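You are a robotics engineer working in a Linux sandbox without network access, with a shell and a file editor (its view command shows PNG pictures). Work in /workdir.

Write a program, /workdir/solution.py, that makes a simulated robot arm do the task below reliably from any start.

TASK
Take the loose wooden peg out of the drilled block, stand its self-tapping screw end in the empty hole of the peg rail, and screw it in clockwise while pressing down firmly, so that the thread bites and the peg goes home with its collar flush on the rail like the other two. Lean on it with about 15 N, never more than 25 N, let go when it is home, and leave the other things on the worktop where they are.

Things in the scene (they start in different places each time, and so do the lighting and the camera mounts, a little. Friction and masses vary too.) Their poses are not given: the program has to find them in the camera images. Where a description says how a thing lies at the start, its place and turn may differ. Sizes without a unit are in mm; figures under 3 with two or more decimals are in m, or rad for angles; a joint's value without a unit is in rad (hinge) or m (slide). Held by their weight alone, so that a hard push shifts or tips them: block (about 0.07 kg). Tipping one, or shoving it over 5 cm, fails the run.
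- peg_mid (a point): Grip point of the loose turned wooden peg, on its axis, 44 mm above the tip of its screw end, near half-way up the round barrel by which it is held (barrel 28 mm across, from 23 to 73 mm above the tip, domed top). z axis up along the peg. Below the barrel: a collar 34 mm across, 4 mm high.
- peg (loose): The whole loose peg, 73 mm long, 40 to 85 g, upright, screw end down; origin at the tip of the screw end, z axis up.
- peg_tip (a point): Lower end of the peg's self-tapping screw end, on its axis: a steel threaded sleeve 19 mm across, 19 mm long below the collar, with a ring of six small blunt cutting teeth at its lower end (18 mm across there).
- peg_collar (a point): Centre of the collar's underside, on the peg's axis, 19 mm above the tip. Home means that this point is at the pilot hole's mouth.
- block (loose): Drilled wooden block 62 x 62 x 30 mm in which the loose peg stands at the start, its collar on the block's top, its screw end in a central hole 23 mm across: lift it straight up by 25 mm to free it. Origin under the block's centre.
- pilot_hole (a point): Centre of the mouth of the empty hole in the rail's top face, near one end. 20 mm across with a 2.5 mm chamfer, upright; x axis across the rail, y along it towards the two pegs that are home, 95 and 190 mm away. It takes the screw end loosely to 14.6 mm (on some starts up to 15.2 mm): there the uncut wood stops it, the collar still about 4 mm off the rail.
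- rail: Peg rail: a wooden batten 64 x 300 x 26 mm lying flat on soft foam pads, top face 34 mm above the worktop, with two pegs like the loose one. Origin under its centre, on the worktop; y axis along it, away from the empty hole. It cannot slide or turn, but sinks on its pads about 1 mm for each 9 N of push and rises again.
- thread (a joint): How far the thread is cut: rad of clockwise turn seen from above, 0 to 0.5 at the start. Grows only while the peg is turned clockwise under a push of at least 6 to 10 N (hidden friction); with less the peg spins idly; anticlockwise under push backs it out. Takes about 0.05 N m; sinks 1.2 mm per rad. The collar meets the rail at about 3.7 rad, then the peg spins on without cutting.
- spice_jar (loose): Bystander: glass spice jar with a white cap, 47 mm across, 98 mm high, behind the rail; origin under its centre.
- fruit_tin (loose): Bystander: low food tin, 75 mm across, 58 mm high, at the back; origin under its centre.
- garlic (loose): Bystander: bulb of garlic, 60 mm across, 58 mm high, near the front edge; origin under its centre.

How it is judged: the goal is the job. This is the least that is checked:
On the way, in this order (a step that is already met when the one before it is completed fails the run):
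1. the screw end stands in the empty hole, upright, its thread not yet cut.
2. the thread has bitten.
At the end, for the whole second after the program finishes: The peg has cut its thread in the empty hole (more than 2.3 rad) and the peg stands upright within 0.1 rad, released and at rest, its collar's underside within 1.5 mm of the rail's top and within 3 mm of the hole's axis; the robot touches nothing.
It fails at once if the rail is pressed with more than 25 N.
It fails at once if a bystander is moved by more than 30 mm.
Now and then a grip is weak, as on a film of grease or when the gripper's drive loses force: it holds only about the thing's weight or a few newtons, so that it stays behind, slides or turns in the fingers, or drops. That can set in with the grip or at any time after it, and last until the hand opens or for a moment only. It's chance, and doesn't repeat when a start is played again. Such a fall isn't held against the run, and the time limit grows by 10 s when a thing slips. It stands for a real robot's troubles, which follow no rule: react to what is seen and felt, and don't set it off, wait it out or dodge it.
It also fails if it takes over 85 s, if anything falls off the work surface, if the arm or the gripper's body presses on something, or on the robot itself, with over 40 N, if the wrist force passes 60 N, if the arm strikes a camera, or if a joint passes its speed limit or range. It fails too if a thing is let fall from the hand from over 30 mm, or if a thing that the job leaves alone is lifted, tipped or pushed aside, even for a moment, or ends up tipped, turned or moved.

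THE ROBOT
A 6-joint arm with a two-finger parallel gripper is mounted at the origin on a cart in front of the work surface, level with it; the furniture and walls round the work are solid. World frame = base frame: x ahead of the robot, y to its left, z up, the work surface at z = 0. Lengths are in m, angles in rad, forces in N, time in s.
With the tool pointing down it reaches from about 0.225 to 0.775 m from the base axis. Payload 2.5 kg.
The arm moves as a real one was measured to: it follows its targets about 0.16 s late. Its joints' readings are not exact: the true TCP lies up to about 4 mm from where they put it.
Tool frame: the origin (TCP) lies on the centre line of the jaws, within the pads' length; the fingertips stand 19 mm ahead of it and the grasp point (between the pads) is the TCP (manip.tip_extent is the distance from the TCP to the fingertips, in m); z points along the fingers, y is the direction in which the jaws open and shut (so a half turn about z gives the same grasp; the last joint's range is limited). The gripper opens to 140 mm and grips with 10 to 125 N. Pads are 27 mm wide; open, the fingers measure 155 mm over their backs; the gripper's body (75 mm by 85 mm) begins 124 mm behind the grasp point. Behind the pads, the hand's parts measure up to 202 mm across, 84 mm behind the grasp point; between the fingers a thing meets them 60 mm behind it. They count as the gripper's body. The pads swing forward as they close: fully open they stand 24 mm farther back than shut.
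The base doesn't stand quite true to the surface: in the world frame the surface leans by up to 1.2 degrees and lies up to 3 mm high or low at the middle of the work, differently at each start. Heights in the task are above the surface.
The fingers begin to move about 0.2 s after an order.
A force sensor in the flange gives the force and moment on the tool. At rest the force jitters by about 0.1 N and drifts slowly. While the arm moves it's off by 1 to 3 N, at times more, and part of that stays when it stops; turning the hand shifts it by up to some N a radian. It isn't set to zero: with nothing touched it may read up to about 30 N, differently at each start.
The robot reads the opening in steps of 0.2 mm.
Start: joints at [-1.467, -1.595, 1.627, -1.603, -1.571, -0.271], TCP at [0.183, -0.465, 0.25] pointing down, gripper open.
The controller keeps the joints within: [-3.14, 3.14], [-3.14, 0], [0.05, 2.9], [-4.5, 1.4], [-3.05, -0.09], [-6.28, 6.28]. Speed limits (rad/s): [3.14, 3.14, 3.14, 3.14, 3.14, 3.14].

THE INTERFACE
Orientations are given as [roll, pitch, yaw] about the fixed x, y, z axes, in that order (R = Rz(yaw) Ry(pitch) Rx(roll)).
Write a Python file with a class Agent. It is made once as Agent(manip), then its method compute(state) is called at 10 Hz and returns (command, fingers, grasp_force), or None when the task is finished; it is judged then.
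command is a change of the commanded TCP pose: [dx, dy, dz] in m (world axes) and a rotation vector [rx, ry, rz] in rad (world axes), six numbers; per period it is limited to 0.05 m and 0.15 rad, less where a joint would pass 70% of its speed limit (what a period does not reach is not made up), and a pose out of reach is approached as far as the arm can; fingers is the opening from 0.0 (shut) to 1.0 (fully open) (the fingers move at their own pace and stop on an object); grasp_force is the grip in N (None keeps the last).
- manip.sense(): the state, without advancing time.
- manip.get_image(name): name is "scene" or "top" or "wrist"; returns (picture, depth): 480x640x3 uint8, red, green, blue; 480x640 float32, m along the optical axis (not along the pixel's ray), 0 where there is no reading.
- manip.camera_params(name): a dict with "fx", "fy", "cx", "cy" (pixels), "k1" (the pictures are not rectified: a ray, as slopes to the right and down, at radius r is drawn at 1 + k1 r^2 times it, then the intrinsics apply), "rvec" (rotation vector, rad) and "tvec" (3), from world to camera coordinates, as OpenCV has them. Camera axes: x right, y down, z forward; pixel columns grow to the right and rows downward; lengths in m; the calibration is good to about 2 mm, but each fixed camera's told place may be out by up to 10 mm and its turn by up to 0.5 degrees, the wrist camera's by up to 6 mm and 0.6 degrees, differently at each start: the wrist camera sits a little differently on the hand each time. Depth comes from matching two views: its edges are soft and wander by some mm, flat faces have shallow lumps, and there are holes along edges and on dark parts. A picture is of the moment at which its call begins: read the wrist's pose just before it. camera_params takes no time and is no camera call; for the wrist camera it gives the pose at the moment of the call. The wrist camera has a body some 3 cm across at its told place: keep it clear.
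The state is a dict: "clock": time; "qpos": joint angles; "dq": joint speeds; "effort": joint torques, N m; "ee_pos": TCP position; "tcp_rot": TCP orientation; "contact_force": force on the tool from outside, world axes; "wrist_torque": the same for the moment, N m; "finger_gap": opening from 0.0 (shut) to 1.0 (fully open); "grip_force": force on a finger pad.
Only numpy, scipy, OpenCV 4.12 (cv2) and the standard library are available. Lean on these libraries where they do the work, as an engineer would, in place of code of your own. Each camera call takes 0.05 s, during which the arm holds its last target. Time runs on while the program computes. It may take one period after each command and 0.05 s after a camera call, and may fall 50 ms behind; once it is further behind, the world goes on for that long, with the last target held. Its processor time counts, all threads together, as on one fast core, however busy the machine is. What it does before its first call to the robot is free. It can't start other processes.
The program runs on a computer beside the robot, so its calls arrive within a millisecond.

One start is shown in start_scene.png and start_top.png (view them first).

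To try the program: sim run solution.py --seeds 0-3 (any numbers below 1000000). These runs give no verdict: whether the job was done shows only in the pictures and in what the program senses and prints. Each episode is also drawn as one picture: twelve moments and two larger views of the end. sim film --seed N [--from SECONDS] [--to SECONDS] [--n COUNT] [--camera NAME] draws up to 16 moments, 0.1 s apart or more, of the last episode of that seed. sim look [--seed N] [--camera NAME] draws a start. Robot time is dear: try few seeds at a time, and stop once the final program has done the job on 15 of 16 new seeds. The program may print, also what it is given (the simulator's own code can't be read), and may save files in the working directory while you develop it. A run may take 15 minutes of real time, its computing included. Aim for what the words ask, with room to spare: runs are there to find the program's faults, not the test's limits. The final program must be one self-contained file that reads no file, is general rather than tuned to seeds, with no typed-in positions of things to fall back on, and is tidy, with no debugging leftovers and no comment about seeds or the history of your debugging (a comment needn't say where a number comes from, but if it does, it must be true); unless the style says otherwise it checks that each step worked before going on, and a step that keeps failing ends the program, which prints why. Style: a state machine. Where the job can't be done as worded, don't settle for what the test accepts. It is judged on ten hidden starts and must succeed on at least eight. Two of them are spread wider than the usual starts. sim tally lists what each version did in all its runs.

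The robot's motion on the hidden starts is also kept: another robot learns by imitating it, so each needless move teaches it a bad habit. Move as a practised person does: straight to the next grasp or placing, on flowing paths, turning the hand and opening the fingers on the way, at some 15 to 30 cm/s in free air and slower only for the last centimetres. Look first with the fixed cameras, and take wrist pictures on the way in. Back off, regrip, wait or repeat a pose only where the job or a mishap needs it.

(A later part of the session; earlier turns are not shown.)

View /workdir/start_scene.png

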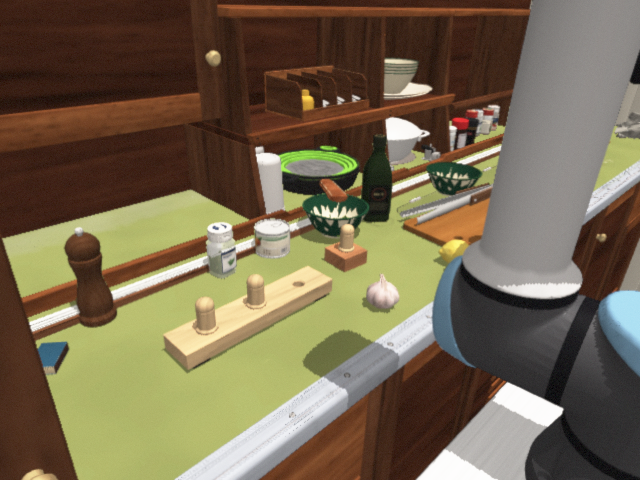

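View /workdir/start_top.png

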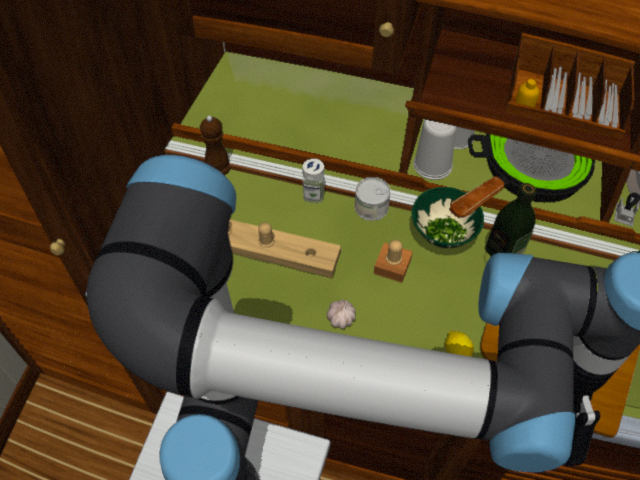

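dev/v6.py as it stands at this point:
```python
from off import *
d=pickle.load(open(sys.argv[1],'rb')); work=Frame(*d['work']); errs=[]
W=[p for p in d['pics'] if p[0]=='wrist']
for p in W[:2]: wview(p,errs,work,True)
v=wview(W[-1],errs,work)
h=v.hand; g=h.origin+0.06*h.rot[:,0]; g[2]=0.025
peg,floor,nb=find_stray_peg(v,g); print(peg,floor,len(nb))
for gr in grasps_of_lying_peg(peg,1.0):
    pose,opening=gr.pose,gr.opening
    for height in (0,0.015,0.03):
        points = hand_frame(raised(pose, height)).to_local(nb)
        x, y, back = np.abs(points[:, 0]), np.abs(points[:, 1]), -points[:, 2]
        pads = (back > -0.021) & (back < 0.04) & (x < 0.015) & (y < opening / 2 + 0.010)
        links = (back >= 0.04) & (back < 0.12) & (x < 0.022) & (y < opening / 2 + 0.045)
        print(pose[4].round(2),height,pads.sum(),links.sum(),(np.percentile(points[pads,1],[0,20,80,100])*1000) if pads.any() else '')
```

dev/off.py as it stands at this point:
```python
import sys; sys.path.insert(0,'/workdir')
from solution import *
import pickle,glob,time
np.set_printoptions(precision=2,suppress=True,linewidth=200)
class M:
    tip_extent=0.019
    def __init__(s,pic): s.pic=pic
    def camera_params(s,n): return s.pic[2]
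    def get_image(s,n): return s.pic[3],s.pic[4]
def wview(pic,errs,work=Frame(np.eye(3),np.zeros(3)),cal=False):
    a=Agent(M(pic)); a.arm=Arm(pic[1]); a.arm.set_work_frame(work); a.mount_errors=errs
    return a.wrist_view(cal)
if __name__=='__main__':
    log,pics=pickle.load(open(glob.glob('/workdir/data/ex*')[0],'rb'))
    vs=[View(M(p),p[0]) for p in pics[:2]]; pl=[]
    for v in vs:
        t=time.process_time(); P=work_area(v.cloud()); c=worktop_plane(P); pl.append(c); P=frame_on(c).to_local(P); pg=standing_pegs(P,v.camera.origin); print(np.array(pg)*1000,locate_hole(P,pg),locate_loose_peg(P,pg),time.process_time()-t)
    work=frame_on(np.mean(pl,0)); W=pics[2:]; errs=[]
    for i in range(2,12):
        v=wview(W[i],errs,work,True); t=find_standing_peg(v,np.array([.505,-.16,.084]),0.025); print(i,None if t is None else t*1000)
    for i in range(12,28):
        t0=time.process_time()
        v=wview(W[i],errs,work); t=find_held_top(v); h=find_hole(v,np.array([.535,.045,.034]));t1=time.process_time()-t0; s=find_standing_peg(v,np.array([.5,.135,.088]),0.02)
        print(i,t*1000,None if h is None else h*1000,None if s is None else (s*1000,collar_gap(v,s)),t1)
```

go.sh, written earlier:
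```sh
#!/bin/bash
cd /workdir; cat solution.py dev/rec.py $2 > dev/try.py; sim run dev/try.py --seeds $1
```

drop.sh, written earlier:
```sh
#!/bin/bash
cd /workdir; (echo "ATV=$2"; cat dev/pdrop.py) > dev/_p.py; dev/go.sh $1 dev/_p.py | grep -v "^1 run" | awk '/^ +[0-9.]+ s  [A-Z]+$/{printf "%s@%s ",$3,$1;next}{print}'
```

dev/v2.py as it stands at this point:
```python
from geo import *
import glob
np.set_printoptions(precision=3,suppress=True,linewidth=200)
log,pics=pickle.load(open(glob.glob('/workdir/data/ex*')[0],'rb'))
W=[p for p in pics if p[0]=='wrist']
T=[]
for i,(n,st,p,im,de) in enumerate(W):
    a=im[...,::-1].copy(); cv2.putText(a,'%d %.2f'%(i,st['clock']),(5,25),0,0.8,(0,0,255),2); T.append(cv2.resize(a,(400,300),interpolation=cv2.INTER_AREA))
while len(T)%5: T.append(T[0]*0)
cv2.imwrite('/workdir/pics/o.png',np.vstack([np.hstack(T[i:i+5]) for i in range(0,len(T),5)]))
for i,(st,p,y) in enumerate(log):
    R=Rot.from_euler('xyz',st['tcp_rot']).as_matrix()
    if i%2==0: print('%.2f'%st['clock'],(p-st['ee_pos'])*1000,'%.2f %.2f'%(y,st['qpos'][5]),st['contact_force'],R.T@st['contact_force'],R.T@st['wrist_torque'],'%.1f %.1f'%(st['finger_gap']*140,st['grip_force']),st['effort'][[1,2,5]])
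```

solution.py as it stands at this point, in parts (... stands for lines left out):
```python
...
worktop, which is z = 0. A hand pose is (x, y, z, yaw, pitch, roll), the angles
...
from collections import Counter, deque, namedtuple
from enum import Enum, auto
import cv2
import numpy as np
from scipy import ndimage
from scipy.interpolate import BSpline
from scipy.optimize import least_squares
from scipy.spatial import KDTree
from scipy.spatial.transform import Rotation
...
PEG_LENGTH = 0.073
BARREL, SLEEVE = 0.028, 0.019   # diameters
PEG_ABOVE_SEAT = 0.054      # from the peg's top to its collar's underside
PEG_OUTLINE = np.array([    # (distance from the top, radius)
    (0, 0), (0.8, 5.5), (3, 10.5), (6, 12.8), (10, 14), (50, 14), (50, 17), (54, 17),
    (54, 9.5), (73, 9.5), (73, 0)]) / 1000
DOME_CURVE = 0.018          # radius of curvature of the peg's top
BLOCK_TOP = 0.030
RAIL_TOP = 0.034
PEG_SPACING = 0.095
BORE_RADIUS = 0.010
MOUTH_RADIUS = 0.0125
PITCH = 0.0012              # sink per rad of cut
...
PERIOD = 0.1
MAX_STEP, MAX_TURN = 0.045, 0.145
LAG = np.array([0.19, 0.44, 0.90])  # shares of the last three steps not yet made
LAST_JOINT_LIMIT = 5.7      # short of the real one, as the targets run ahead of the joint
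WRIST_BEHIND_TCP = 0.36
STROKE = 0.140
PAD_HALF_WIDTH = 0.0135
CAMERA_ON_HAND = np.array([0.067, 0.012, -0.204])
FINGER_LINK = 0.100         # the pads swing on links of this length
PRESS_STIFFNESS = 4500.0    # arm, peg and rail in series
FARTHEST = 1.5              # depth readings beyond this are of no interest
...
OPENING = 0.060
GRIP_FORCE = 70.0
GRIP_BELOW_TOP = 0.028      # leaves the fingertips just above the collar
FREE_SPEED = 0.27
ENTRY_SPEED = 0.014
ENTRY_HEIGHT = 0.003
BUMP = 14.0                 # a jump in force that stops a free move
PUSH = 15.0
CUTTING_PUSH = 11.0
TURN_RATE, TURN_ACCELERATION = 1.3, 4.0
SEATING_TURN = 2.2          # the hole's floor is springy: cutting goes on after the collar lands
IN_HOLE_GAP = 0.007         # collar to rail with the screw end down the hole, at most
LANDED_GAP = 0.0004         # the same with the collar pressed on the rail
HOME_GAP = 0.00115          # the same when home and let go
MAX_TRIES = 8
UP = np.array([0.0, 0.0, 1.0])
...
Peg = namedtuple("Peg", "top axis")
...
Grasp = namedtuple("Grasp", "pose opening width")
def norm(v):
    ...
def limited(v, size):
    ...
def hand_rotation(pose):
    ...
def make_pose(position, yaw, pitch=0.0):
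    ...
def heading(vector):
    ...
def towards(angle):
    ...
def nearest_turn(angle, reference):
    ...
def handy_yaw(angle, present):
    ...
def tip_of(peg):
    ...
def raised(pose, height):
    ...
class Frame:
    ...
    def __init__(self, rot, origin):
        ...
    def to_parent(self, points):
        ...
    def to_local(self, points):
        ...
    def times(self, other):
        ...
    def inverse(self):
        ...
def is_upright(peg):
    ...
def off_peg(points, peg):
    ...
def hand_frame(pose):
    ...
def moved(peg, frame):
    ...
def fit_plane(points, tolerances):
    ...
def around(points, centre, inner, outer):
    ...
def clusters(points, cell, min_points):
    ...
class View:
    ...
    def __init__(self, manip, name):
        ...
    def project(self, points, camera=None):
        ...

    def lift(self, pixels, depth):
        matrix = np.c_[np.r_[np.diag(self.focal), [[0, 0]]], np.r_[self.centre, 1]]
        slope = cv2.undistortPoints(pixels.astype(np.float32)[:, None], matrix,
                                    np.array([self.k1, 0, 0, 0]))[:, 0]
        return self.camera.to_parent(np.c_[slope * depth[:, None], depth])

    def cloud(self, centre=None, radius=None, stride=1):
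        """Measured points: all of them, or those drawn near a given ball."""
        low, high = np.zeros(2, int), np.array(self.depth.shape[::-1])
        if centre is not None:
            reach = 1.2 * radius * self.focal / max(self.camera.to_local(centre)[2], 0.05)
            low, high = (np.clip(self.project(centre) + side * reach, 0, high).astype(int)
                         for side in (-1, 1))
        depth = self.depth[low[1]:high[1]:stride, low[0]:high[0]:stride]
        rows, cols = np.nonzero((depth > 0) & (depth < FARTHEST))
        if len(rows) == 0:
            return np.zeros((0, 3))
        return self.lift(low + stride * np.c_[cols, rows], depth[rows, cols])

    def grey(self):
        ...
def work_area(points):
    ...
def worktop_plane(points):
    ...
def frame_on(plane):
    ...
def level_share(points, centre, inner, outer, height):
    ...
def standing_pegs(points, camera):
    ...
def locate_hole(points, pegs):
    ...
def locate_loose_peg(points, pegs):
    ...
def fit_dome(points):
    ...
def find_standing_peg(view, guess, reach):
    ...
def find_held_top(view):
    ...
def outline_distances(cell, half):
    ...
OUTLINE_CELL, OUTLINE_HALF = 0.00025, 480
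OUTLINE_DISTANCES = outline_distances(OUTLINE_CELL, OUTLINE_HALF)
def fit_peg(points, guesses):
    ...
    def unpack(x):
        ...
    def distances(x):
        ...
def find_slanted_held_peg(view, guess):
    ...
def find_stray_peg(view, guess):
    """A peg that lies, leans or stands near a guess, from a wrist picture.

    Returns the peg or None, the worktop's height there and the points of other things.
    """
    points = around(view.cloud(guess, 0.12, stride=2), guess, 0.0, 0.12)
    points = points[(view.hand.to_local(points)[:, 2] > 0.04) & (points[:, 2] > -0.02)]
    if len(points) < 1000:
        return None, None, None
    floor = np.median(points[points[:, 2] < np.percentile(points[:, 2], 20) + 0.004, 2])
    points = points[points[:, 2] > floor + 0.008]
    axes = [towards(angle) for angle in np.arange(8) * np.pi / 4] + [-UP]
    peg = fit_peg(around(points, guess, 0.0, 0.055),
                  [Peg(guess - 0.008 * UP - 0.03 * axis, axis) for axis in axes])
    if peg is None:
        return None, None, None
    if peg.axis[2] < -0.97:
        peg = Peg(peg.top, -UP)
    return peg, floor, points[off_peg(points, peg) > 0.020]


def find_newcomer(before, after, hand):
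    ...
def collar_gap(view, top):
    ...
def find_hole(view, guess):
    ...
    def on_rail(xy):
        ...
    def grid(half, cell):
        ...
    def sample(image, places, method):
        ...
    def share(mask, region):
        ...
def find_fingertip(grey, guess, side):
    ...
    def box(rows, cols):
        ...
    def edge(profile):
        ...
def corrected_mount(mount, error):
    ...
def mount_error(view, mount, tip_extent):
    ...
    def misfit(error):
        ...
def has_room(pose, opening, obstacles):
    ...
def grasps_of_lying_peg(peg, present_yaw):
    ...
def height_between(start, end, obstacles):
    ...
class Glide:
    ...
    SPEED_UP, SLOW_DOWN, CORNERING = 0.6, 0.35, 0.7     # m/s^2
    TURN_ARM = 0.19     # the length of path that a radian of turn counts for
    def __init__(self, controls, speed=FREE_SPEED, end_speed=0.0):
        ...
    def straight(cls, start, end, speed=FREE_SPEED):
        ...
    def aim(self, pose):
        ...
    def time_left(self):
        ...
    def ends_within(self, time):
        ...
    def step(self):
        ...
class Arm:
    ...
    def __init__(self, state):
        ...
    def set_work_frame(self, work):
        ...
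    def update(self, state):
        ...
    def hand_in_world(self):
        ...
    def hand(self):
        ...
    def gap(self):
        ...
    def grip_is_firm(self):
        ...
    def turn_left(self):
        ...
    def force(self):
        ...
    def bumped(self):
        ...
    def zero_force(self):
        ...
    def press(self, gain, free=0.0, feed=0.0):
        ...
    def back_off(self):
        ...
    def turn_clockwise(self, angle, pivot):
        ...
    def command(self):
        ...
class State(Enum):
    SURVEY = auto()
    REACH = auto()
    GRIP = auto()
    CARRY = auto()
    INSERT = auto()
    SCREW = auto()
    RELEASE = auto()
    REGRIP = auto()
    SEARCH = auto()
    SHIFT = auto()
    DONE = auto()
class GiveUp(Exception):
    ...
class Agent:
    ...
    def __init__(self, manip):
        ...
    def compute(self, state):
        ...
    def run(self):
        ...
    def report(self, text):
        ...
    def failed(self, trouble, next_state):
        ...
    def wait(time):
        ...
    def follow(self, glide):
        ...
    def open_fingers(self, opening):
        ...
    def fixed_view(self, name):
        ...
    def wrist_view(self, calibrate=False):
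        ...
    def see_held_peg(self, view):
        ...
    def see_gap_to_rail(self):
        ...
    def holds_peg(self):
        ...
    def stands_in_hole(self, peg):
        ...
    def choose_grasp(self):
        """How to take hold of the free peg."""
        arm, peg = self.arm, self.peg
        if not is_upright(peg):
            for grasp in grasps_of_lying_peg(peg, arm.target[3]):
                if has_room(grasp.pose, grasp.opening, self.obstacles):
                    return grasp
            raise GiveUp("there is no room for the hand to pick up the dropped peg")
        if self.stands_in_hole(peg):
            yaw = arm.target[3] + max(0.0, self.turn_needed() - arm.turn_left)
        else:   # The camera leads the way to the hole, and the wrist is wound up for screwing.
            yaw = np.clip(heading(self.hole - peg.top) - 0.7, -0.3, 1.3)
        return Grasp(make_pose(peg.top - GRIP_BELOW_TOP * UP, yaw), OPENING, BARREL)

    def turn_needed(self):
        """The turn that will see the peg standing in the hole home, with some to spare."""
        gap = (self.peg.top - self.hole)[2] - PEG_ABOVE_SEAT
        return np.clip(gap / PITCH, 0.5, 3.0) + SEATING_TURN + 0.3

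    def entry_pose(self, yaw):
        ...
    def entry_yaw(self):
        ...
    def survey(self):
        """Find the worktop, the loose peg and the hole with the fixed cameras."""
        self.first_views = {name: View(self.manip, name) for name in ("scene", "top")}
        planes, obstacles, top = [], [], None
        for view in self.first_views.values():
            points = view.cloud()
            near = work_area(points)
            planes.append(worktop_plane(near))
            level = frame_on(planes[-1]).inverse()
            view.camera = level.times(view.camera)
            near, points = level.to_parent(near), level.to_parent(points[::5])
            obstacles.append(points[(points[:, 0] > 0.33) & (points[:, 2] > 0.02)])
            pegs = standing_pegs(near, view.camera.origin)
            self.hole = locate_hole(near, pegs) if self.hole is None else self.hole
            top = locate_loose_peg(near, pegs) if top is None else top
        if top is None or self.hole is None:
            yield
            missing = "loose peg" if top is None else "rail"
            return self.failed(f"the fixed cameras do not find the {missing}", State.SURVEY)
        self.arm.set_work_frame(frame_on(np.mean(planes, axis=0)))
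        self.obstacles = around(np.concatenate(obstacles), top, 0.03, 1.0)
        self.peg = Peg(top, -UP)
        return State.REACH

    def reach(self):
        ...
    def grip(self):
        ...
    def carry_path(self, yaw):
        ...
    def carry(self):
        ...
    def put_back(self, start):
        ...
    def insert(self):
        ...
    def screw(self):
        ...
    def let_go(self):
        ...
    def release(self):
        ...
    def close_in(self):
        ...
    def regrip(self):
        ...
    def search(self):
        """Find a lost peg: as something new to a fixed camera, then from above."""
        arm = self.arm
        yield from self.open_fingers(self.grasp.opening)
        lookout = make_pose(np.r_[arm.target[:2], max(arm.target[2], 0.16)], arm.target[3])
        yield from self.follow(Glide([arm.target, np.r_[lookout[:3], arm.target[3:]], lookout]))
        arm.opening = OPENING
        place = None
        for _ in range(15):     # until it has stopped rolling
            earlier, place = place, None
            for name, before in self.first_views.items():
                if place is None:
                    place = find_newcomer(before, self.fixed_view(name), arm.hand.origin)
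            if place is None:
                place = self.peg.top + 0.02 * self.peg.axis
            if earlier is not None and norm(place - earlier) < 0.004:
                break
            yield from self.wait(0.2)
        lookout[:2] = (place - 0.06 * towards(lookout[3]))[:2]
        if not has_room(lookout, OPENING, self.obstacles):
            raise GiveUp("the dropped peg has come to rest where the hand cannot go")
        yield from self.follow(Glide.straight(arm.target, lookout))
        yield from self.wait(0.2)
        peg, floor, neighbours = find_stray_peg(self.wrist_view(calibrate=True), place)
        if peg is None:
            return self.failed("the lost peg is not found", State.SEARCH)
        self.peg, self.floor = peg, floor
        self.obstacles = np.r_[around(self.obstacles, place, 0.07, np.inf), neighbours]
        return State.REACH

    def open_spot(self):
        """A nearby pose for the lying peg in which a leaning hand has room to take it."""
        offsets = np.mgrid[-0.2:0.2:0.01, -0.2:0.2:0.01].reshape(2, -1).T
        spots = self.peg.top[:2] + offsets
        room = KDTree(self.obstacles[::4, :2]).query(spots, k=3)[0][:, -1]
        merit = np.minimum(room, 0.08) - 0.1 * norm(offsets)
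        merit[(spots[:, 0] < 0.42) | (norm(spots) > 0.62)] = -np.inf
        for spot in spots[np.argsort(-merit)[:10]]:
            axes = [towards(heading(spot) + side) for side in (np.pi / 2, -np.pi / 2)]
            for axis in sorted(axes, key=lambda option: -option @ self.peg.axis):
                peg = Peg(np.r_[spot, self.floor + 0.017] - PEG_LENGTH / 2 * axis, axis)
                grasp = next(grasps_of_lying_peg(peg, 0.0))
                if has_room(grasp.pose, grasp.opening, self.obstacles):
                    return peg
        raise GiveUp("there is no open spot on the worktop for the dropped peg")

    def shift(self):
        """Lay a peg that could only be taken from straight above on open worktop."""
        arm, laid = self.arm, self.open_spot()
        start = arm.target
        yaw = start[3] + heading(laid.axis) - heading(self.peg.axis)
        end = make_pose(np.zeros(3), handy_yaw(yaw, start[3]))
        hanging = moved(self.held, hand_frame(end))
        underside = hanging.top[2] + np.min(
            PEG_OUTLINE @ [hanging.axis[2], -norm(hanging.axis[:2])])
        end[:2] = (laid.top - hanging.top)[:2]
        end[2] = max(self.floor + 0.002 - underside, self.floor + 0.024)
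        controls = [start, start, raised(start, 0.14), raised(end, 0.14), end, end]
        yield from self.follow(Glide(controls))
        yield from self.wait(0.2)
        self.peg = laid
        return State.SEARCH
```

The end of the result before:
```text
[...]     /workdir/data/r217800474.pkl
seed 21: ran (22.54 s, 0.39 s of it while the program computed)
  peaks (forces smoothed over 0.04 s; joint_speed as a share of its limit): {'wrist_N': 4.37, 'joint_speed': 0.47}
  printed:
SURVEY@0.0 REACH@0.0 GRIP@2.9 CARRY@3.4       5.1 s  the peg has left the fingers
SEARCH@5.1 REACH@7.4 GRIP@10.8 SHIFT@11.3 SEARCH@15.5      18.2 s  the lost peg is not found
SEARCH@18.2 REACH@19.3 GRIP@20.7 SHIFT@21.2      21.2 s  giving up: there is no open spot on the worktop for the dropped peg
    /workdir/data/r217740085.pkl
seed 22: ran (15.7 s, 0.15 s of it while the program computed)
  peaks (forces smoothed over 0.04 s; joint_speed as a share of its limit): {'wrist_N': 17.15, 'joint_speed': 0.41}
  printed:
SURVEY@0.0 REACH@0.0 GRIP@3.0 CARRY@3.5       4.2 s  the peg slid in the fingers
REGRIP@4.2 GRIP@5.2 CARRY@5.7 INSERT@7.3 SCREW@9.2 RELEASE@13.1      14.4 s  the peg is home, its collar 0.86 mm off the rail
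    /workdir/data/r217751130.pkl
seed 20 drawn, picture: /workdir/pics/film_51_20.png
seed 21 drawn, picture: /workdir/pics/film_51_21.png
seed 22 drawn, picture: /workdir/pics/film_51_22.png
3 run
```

```bash
cd /workdir/dev; python3 v6.py ../data/r217573206.pkl 2>&1 | head -12;  cd ..; sim film --seed 20 --from 5 --to 36 --n 16 --camera wrist
```

View /workdir/pics/film_48_17.png

```text
Peg(top=array([ 0.56, -0.12,  0.02]), axis=array([-0.25, -0.97,  0.05])) 0.00368378402853875 2894
-0.81 0 0 18 
-0.81 0.015 0 17 
-0.81 0.03 0 11 
-0.65 0 0 12 
-0.65 0.015 0 10 
-0.65 0.03 0 6 
-0.0 0 0 0 
-0.0 0.015 0 0 
-0.0 0.03 0 0 
-0.0 0 0 0 
-0.0 0.015 0 0 
picture: /workdir/pics/part_3_20.png
```

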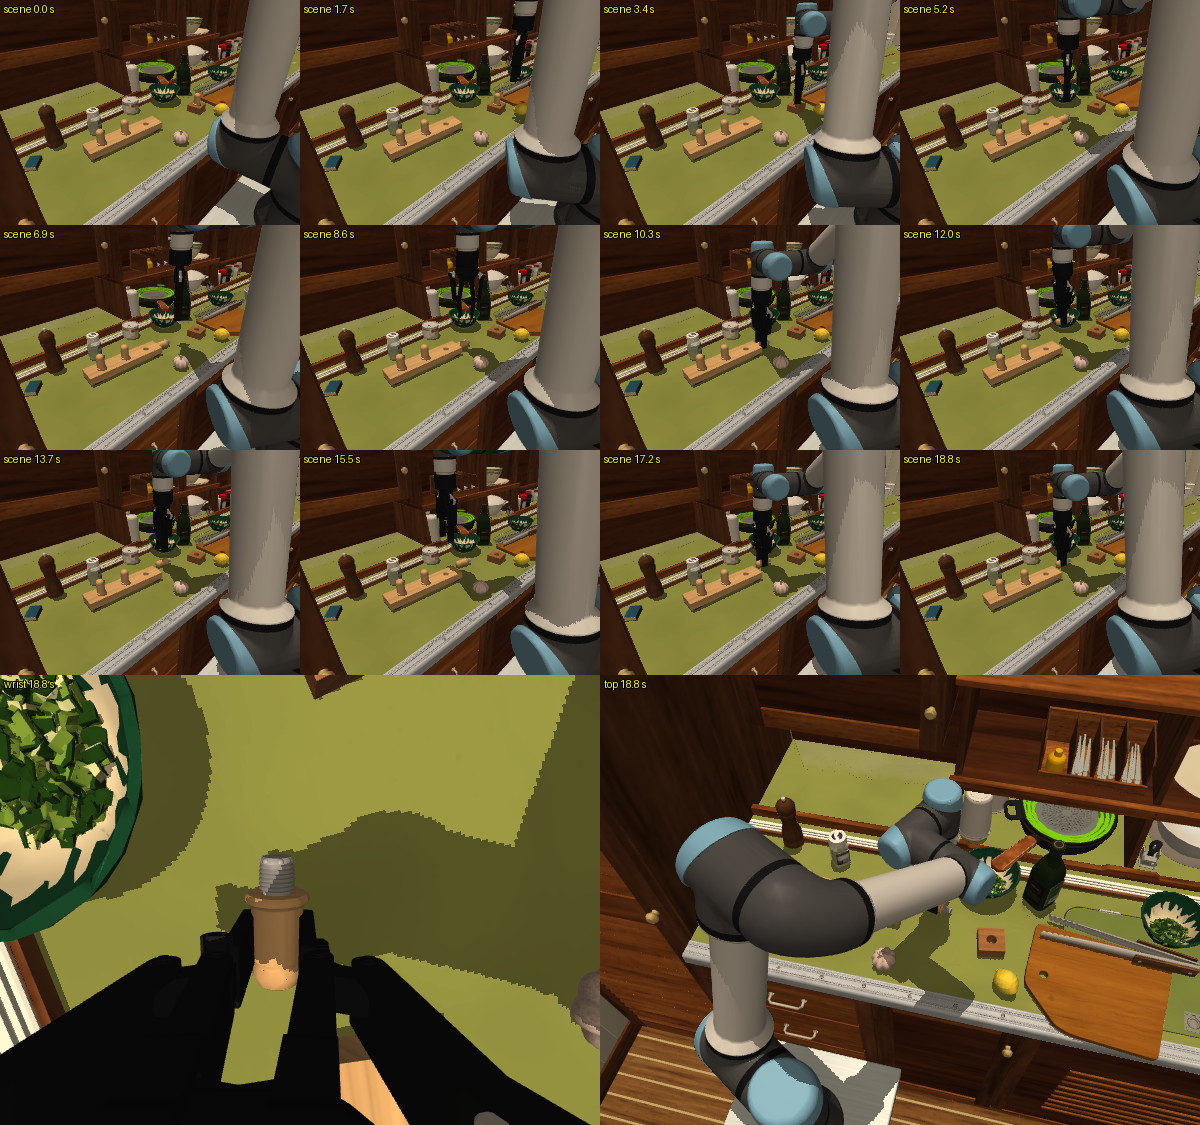

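```bash
cd /workdir; python3 - <<'E'
s=open('solution.py').read()
def sub(a,b):
    global s
    assert s.count(a)==1,(a,s.count(a)); s=s.replace(a,b)
sub('''    def cloud(self, centre=None, radius=None, stride=1):
        """Measured points: all of them, or those drawn near a given ball."""
''','''    def unsmeared_depth(self):
        """The depth without the false points that trail from the edges of near things."""
        window = np.ones((9, 9), np.uint8)
        nearest = cv2.erode(np.where(self.depth > 0, self.depth, FARTHEST), window)
        return np.where(cv2.dilate(self.depth, window) - nearest > 0.08, 0, self.depth)

    def cloud(self, centre=None, radius=None, stride=1, unsmeared=False):
        """Measured points: all of them, or those drawn near a given ball."""
''')
sub('''        depth = self.depth[low[1]''','''        depth = self.unsmeared_depth() if unsmeared else self.depth
        depth = depth[low[1]''')
sub("view.cloud(guess, 0.12, stride=2)","view.cloud(guess, 0.12, stride=2, unsmeared=True)")
sub('''            points = view.cloud()
            near = work_area(points)
''','''            near = work_area(view.cloud())
''')
sub('''            near, points = level.to_parent(near), level.to_parent(points[::5])
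''','''            near, points = level.to_parent(near), view.cloud(stride=2, unsmeared=True)
''')
open('solution.py','w').write(s)
E
cd dev; cat > v7.py <<'E'
from off import *
import io,contextlib,solution
T=[]
for f in sorted(glob.glob('../data/r*.pkl')):
    d=pickle.load(open(f,'rb')); work=Frame(*d['work']); errs=[]
    W=[p for p in d['pics'] if p[0]=='wrist']
    for p in W[:2]: wview(p,errs,work,True)
    for p in W[2:]:
        v=wview(p,errs,work); h=v.hand
        if not (h.origin[2]>0.15 and v.gap>0.05 and h.rot[2,2]<-0.999): continue
        g=h.origin+0.06*h.rot[:,0]; g[2]=0.025
        t=time.process_time(); peg,floor,nb=find_stray_peg(v,g); t=time.process_time()-t
        im=v.colour[...,::-1].copy(); o=''
        if peg is not None:
            a,b=v.project(peg.top).astype(int).tolist(),v.project(tip_of(peg)).astype(int).tolist(); cv2.arrowedLine(im,a,b,(0,0,255),1)
            if not is_upright(peg): o=[int(has_room(gr.pose,gr.opening,nb)) for gr in grasps_of_lying_peg(peg,0)]
        print(len(T),f,'%.1f'%p[1]['clock'],peg,o,'%.2f'%t); im=im[50:290,200:440].copy(); cv2.putText(im,str(len(T)),(5,20),0,.7,(255,0,0),2); T.append(im)
while len(T)%7: T.append(T[0]*0)
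cv2.imwrite('/workdir/pics/o.png',np.vstack([np.hstack(T[i:i+7]) for i in range(0,len(T),7)]))
E
OMP_NUM_THREADS=1 python3 v7.py
```

View /workdir/pics/o.png

```text
0 ../data/r217573206.pkl 6.8 Peg(top=array([ 0.52, -0.08,  0.02]), axis=array([-0.2 , -0.98,  0.06])) [0, 0, 1, 1, 1, 1, 0] 0.77
1 ../data/r217573206.pkl 15.5 Peg(top=array([ 0.56, -0.12,  0.02]), axis=array([-0.25, -0.97,  0.05])) [1, 1, 1, 1, 1, 0, 1] 0.65
2 ../data/r217623343.pkl 7.3 Peg(top=array([ 0.41, -0.03,  0.02]), axis=array([ 0.11, -0.99,  0.04])) [1, 1, 1, 1, 1, 1, 1] 0.28
3 ../data/r217638058.pkl 6.9 None  0.31
4 ../data/r217638058.pkl 8.6 None  0.32
5 ../data/r217638058.pkl 9.7 None  0.34
6 ../data/r217641856.pkl 8.5 Peg(top=array([0.63, 0.06, 0.02]), axis=array([ 0.23, -0.97,  0.05])) [0, 0, 0, 0, 0, 1, 0] 0.43
7 ../data/r217641856.pkl 18.4 Peg(top=array([0.61, 0.05, 0.02]), axis=array([-0.11,  0.99,  0.04])) [1, 1, 1, 1, 1, 1, 1] 0.48
8 ../data/r217641856.pkl 25.6 Peg(top=array([ 0.55, -0.17,  0.02]), axis=array([0.24, 0.97, 0.05])) [0, 0, 1, 1, 1, 1, 1] 0.46
9 ../data/r217641856.pkl 33.2 Peg(top=array([ 0.49, -0.32,  0.02]), axis=array([0.46, 0.88, 0.06])) [1, 1, 1, 1, 1, 0, 1] 0.40
10 ../data/r217740085.pkl 7.4 None  0.37
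11 ../data/r217740085.pkl 18.2 Peg(top=array([0.61, 0.  , 0.  ]), axis=array([-0.01,  1.  ,  0.06])) [1, 1, 1, 1, 1, 1, 1] 0.32
12 ../data/r217740085.pkl 19.3 Peg(top=array([0.61, 0.  , 0.  ]), axis=array([0.  , 1.  , 0.07])) [1, 1, 1, 1, 1, 1, 1] 0.50
13 ../data/r217800474.pkl 7.8 Peg(top=array([ 0.4 , -0.01,  0.01]), axis=array([-0.  , -1.  ,  0.06])) [0, 0, 0, 0, 0, 1, 1] 0.71
14 ../data/r217800474.pkl 17.3 Peg(top=array([ 0.4 , -0.01,  0.01]), axis=array([ 0.  , -1.  ,  0.04])) [0, 0, 0, 0, 0, 1, 1] 0.41
15 ../data/r217800474.pkl 26.4 Peg(top=array([ 0.44, -0.15,  0.01]), axis=array([0.27, 0.96, 0.05])) [1, 1, 1, 1, 1, 1, 1] 0.35
16 ../data/r217800474.pkl 35.1 Peg(top=array([ 0.5 , -0.07,  0.01]), axis=array([-0.2 , -0.98,  0.05])) [1, 1, 1, 1, 1, 1, 1] 0.35
17 ../data/r217800474.pkl 42.2 Peg(top=array([ 0.52, -0.08,  0.01]), axis=array([-0.21, -0.98,  0.06])) [1, 1, 1, 1, 1, 1, 1] 0.34
```

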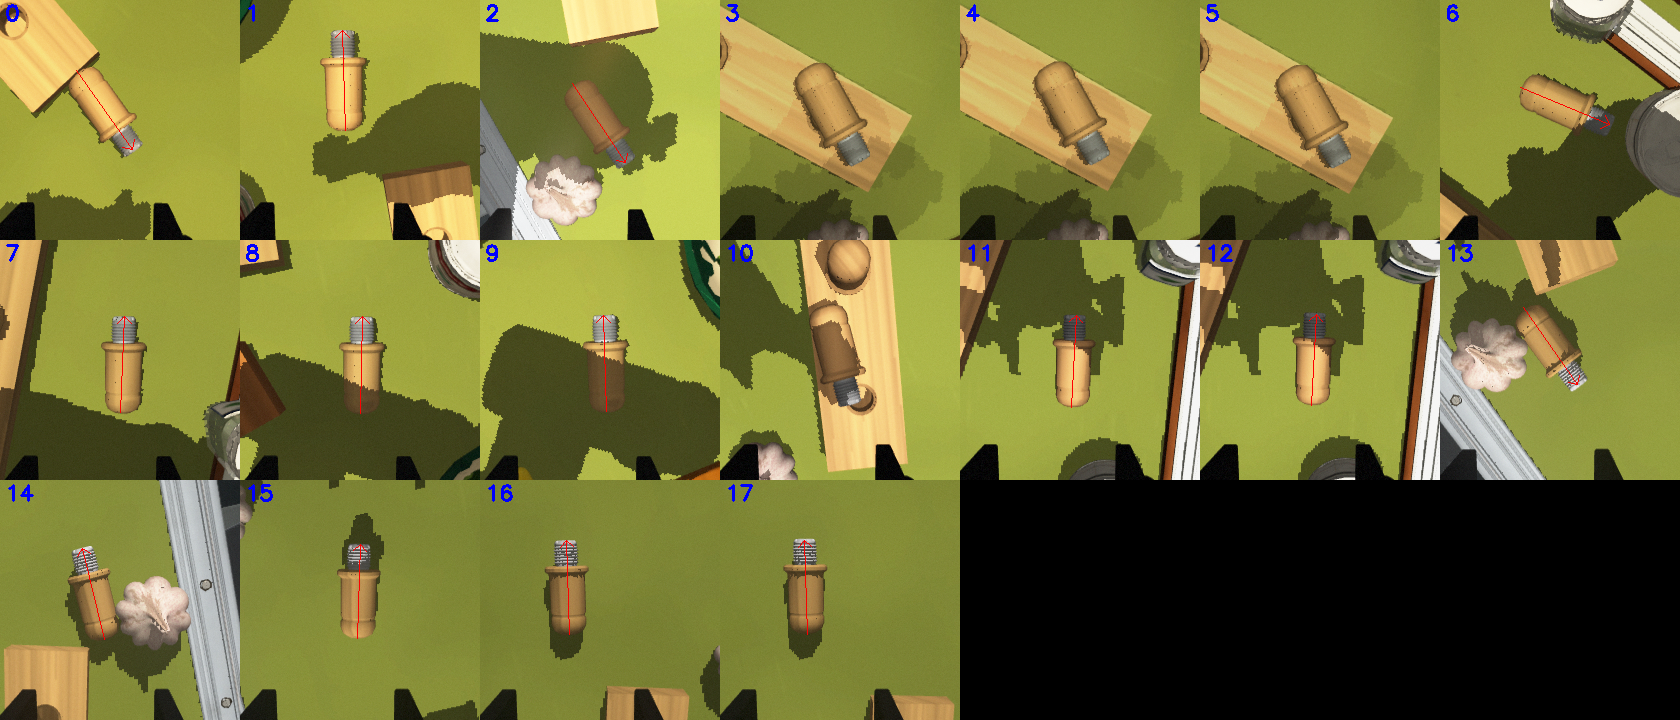

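```bash
cd /workdir; python3 - <<'E'
s=open('solution.py').read()
def rep(a,b,new):
    global s
    i=s.index(a); j=s.index(b,i); s=s[:i]+new+s[j:]
def sub(a,b):
    global s
    assert s.count(a)==1,(a,s.count(a)); s=s.replace(a,b)
rep("    axes = [towards(angle) for angle in np.arange(8)","    if peg is None:",'''    near = around(points, guess, 0.0, 0.03)
    if len(near) < 50:
        return None, None, None
    summit = np.percentile(near[:, 2], 90)
    crest = min(summit, guess[2] + 0.015)
    middle = np.r_[near[near[:, 2] > crest - 0.01, :2].mean(axis=0), crest - 0.014]
    starts = [Peg(middle - 0.03 * axis, axis) for axis in map(towards, np.arange(8) * np.pi / 4)]
    starts.append(Peg(np.r_[middle[:2], summit], -UP))
    peg = fit_peg(around(points[points[:, 2] > crest - 0.02], middle, 0.0, 0.055), starts)
''')
sub("np.mgrid[-0.2:0.2:0.01, -0.2:0.2:0.01]","np.mgrid[-0.24:0.25:0.02, -0.24:0.25:0.02]")
sub("np.argsort(-merit)[:10]","np.argsort(-merit)[:30]")
sub('''                if has_room(grasp.pose, grasp.opening, self.obstacles):
                    return peg''','''                if has_room(raised(grasp.pose, -0.012), grasp.opening + 0.03, self.obstacles):
                    return peg''')
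sub("return np.clip(gap / PITCH, 0.5, 3.0) + SEATING_TURN + 0.3","return np.clip(gap / PITCH, 0.5, 3.5) + SEATING_TURN + 1.0")
rep("        controls = [start, start, raised(start, 0.14)","        self.peg = laid",'''        glide = Glide([start, start, raised(start, 0.14), raised(end, 0.14), end, end])
        while not glide.ends_within(0.0):
            if not self.holds_peg:
                return self.failed("the peg has left the fingers", State.SEARCH)
            if arm.bumped:
                arm.back_off()
                break
            arm.target = glide.step()
            yield
        yield from self.wait(0.2)
''')
open('solution.py','w').write(s)
E
cd dev; sed -i 's/g\[2\]=0.025/g[2]=0.025 if len(T) not in (3,4,5,10) else 0.058; g[:2]+=np.random.uniform(-.012,.012,2)/' v7.py; OMP_NUM_THREADS=1 python3 v7.py | cut -c1-140
cat > sink.py <<'E'
import sys,pickle,numpy as np,glob
np.set_printoptions(precision=2,suppress=True,linewidth=200)
for f in sorted(glob.glob('/workdir/data/r*.pkl')):
    d=pickle.load(open(f,'rb')); L=[l for l in d['log'] if l['last']=='SCREW']
    if not L: continue
    th=np.array([l['st']['qpos'][5] for l in L]); z=np.array([l['hand'][2]+l['F'][2]/9000*0 for l in L])*1000; F=np.array([l['F'][2] for l in L])
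    n=np.argmax(np.diff(th)<-0.5)+1 if (np.diff(th)<-0.5).any() else len(th); th=th[:n]-th[0]; z=z[:n]-z[0]
    print(f[-14:],'turn %.1f F %.1f'%(th[-1],F[5:].mean()),-np.interp(np.arange(0.5,5.1,0.5),th,z),min(l['st']['grip_force'] for l in L).__round__())
E
python3 sink.py
```

```text
0 ../data/r217573206.pkl 6.8 Peg(top=array([ 0.52, -0.08,  0.02]), axis=array([-0.2 , -0.98,  0.07])) [0, 0, 1, 1, 1, 1, 0] 0.45
1 ../data/r217573206.pkl 15.5 Peg(top=array([ 0.56, -0.12,  0.02]), axis=array([-0.25, -0.97,  0.05])) [1, 1, 1, 1, 1, 0, 1] 0.33
2 ../data/r217623343.pkl 7.3 Peg(top=array([ 0.4 , -0.03,  0.02]), axis=array([ 0.14, -0.99,  0.04])) [1, 1, 1, 1, 1, 1, 1] 0.38
3 ../data/r217638058.pkl 6.9 Peg(top=array([0.52, 0.02, 0.05]), axis=array([-0.6 , -0.8 ,  0.06])) [1, 1, 1, 1, 1, 1, 0] 0.36
4 ../data/r217638058.pkl 8.6 Peg(top=array([0.52, 0.02, 0.05]), axis=array([-0.61, -0.79,  0.06])) [0, 0, 1, 1, 1, 1, 0] 0.37
5 ../data/r217638058.pkl 9.7 Peg(top=array([0.52, 0.02, 0.05]), axis=array([-0.62, -0.78,  0.06])) [1, 0, 1, 1, 1, 1, 0] 0.34
6 ../data/r217641856.pkl 8.5 Peg(top=array([0.63, 0.06, 0.02]), axis=array([ 0.22, -0.97,  0.05])) [0, 0, 0, 0, 0, 1, 0] 0.39
7 ../data/r217641856.pkl 18.4 Peg(top=array([0.61, 0.05, 0.02]), axis=array([-0.12,  0.99,  0.05])) [1, 1, 1, 1, 1, 1, 1] 0.32
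8 ../data/r217641856.pkl 25.6 Peg(top=array([ 0.55, -0.17,  0.02]), axis=array([0.24, 0.97, 0.06])) [0, 1, 1, 1, 1, 1, 1] 0.34
9 ../data/r217641856.pkl 33.2 Peg(top=array([ 0.49, -0.32,  0.02]), axis=array([0.48, 0.88, 0.06])) [1, 1, 1, 1, 1, 0, 1] 0.33
10 ../data/r217740085.pkl 7.4 Peg(top=array([0.48, 0.07, 0.04]), axis=array([-0.2 , -0.98,  0.06])) [0, 0, 1, 1, 1, 1, 0] 0.30
11 ../data/r217740085.pkl 18.2 Peg(top=array([0.62, 0.  , 0.  ]), axis=array([-0.03,  1.  ,  0.06])) [1, 1, 1, 1, 1, 1, 1] 0.30
12 ../data/r217740085.pkl 19.3 Peg(top=array([0.61, 0.  , 0.  ]), axis=array([-0.01,  1.  ,  0.06])) [1, 1, 1, 1, 1, 1, 1] 0.31
13 ../data/r217800474.pkl 7.8 Peg(top=array([ 0.4 , -0.01,  0.01]), axis=array([ 0.06, -1.  ,  0.06])) [0, 0, 0, 0, 0, 1, 1] 0.36
14 ../data/r217800474.pkl 17.3 Peg(top=array([ 0.4 , -0.01,  0.01]), axis=array([ 0.02, -1.  ,  0.05])) [0, 0, 0, 0, 0, 1, 1] 0.35
15 ../data/r217800474.pkl 26.4 Peg(top=array([ 0.44, -0.15,  0.01]), axis=array([0.26, 0.97, 0.05])) [1, 1, 1, 1, 1, 1, 1] 0.29
16 ../data/r217800474.pkl 35.1 Peg(top=array([ 0.5 , -0.07,  0.01]), axis=array([-0.2 , -0.98,  0.04])) [1, 1, 1, 1, 1, 1, 1] 0.30
17 ../data/r217800474.pkl 42.2 Peg(top=array([ 0.52, -0.08,  0.01]), axis=array([-0.21, -0.98,  0.04])) [1, 1, 1, 1, 1, 1, 1] 0.30
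r217488610.pkl turn 4.8 F 15.1 [1.03 1.7  2.21 2.8  3.4  3.64 3.59 3.59 3.64 3.65] 69
r217623343.pkl turn 4.1 F 14.8 [1.07 1.63 2.15 2.72 2.91 2.95 3.06 3.13 3.1  3.1 ] 69
r217638058.pkl turn 4.6 F 14.9 [0.93 1.49 2.02 2.76 3.35 3.32 3.54 3.54 3.53 3.54] 69
r217751130.pkl turn 4.3 F 15.1 [1.07 1.67 2.31 2.81 3.22 3.38 3.31 3.28 3.25 3.25] 69
```

```bash
cd /workdir/dev; rm ../data/r*.pkl; ./drop.sh 17-18 0.85;  ./drop.sh 20-21 1.35
cat > paim.py <<'E'
_fh=find_hole; _n=[0]
def find_hole(v,g):
    h=_fh(v,g)
    if h is not None:
        _n[0]+=1
        if _n[0]==1: h=h+[OFF,0,0]
    return h
E
cat > pturn.py <<'E'
_A=Agent
class Agent(_A):
    def hook(s,st,out):
        if out and 'SCREW' in s.lines and not any(l in('REGRIP','RELEASE') for l in s.lines): return out[0],0.245 if 0 else 0.21,out[2]
        return out
E
f(){ ./go.sh $1 $2 | awk '/^ +[0-9.]+ s  [A-Z]+$/{printf "%s@%s ",$3,$1;next}{print}'; }
(echo OFF=0.0025; cat paim.py) > _p.py; f 23 dev/_p.py; (echo OFF=-0.007; cat paim.py) > _p.py; f 24 dev/_p.py; f 25 dev/pturn.py
```

```text
seed 17: ran (36.23 s, 0.18 s of it while the program computed)
  peaks (forces smoothed over 0.04 s; joint_speed as a share of its limit): {'wrist_N': 16.13, 'joint_speed': 0.47}
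  printed:
SURVEY@0.0 REACH@0.0 GRIP@2.6 CARRY@3.1       4.3 s  the peg has left the fingers
SEARCH@4.3 REACH@6.7 GRIP@9.8 SHIFT@10.3 SEARCH@12.6 REACH@15.3 GRIP@17.5 CARRY@18.0 INSERT@21.8      24.0 s  the peg stands in the hole but is badly held
REGRIP@24.0 GRIP@28.7 INSERT@29.2 SCREW@29.6 RELEASE@33.6      34.9 s  the peg is home, its collar 0.83 mm off the rail
    /workdir/data/r218019482.pkl
seed 18: ran (15.81 s, 0.06 s of it while the program computed)
  peaks (forces smoothed over 0.04 s; joint_speed as a share of its limit): {'wrist_N': 16.34, 'joint_speed': 0.41}
  printed:
SURVEY@0.0 REACH@0.0 GRIP@3.0 CARRY@3.5       4.2 s  the peg slid in the fingers
REGRIP@4.2 GRIP@5.1 CARRY@5.6 INSERT@7.3 SCREW@9.2 RELEASE@13.2      14.5 s  the peg is home, its collar 1.08 mm off the rail
    /workdir/data/r217983343.pkl
seed 17 drawn, picture: /workdir/pics/film_53_17.png
seed 18 drawn, picture: /workdir/pics/film_53_18.png
2 run
seed 20: ran (36.23 s, 0.33 s of it while the program computed)
  peaks (forces smoothed over 0.04 s; joint_speed as a share of its limit): {'wrist_N': 18.96, 'joint_speed': 0.53}
  printed:
SURVEY@0.0 REACH@0.0 GRIP@2.9 CARRY@3.4       5.2 s  the peg has left the fingers
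SEARCH@5.2 REACH@7.8 GRIP@10.3 CARRY@10.8 INSERT@15.4      17.9 s  the peg stands in the hole but is badly held
REGRIP@17.9 GRIP@20.6 INSERT@21.1 SCREW@21.5      26.3 s  the wrist is at the end of its turn
REGRIP@26.3 GRIP@30.6 INSERT@31.1 SCREW@31.4 RELEASE@33.6      34.9 s  the peg is home, its collar 1.05 mm off the rail
    /workdir/data/r218119277.pkl
seed 21: ran (44.12 s, 0.52 s of it while the program computed)
  peaks (forces smoothed over 0.04 s; joint_speed as a share of its limit): {'wrist_N': 16.84, 'joint_speed': 0.47}
  printed:
SURVEY@0.0 REACH@0.0 GRIP@2.9 CARRY@3.4       5.1 s  the peg has left the fingers
SEARCH@5.1 REACH@7.5 GRIP@11.0 SHIFT@11.5 SEARCH@14.0 REACH@16.8 GRIP@19.2 CARRY@19.7 INSERT@23.4      26.0 s  the peg stands in the hole but is badly held
REGRIP@26.0 GRIP@28.6 INSERT@29.1 SCREW@29.5      34.1 s  the wrist is at the end of its turn
REGRIP@34.1 GRIP@38.4 INSERT@38.9 SCREW@39.2 RELEASE@41.5      42.8 s  the peg is home, its collar 1.08 mm off the rail
    /workdir/data/r218140445.pkl
seed 20 drawn, picture: /workdir/pics/film_55_20.png
seed 21 drawn, picture: /workdir/pics/film_55_21.png
2 run
seed 23: ran (18.35 s, 0.3 s of it while the program computed)
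  peaks (forces smoothed over 0.04 s; joint_speed as a share of its limit): {'wrist_N': 16.79, 'joint_speed': 0.41}
  printed:
SURVEY@0.0 REACH@0.0 GRIP@3.3 CARRY@3.8 INSERT@5.6       7.8 s  the screw end did not go down the hole
CARRY@7.8 INSERT@10.1 SCREW@12.0 RELEASE@15.7      17.1 s  the peg is home, its collar 0.81 mm off the rail
    /workdir/data/r218217532.pkl
seed 23 drawn, picture: /workdir/pics/film_56_23.png
1 run
seed 24: ran (18.77 s, 0.22 s of it while the program computed)
  peaks (forces smoothed over 0.04 s; joint_speed as a share of its limit): {'wrist_N': 15.37, 'joint_speed': 0.41}
  printed:
SURVEY@0.0 REACH@0.0 GRIP@2.8 CARRY@3.3 INSERT@5.7       7.9 s  the screw end did not go down the hole
CARRY@7.9 INSERT@10.1 SCREW@12.4 RELEASE@16.1      17.5 s  the peg is home, its collar 0.63 mm off the rail
    /workdir/data/r218318217.pkl
seed 24 drawn, picture: /workdir/pics/film_57_24.png
1 run
seed 25: ran (14.42 s, 0.28 s of it while the program computed)
  peaks (forces smoothed over 0.04 s; joint_speed as a share of its limit): {'wrist_N': 16.05, 'joint_speed': 0.41}
  printed:
SURVEY@0.0 REACH@0.0 GRIP@3.1 CARRY@3.6 INSERT@5.4 SCREW@7.4 RELEASE@11.8      13.1 s  the peg is home, its collar 0.94 mm off the rail
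    /workdir/data/r218383251.pkl
seed 25 drawn, picture: /workdir/pics/film_58_25.png
1 run
```

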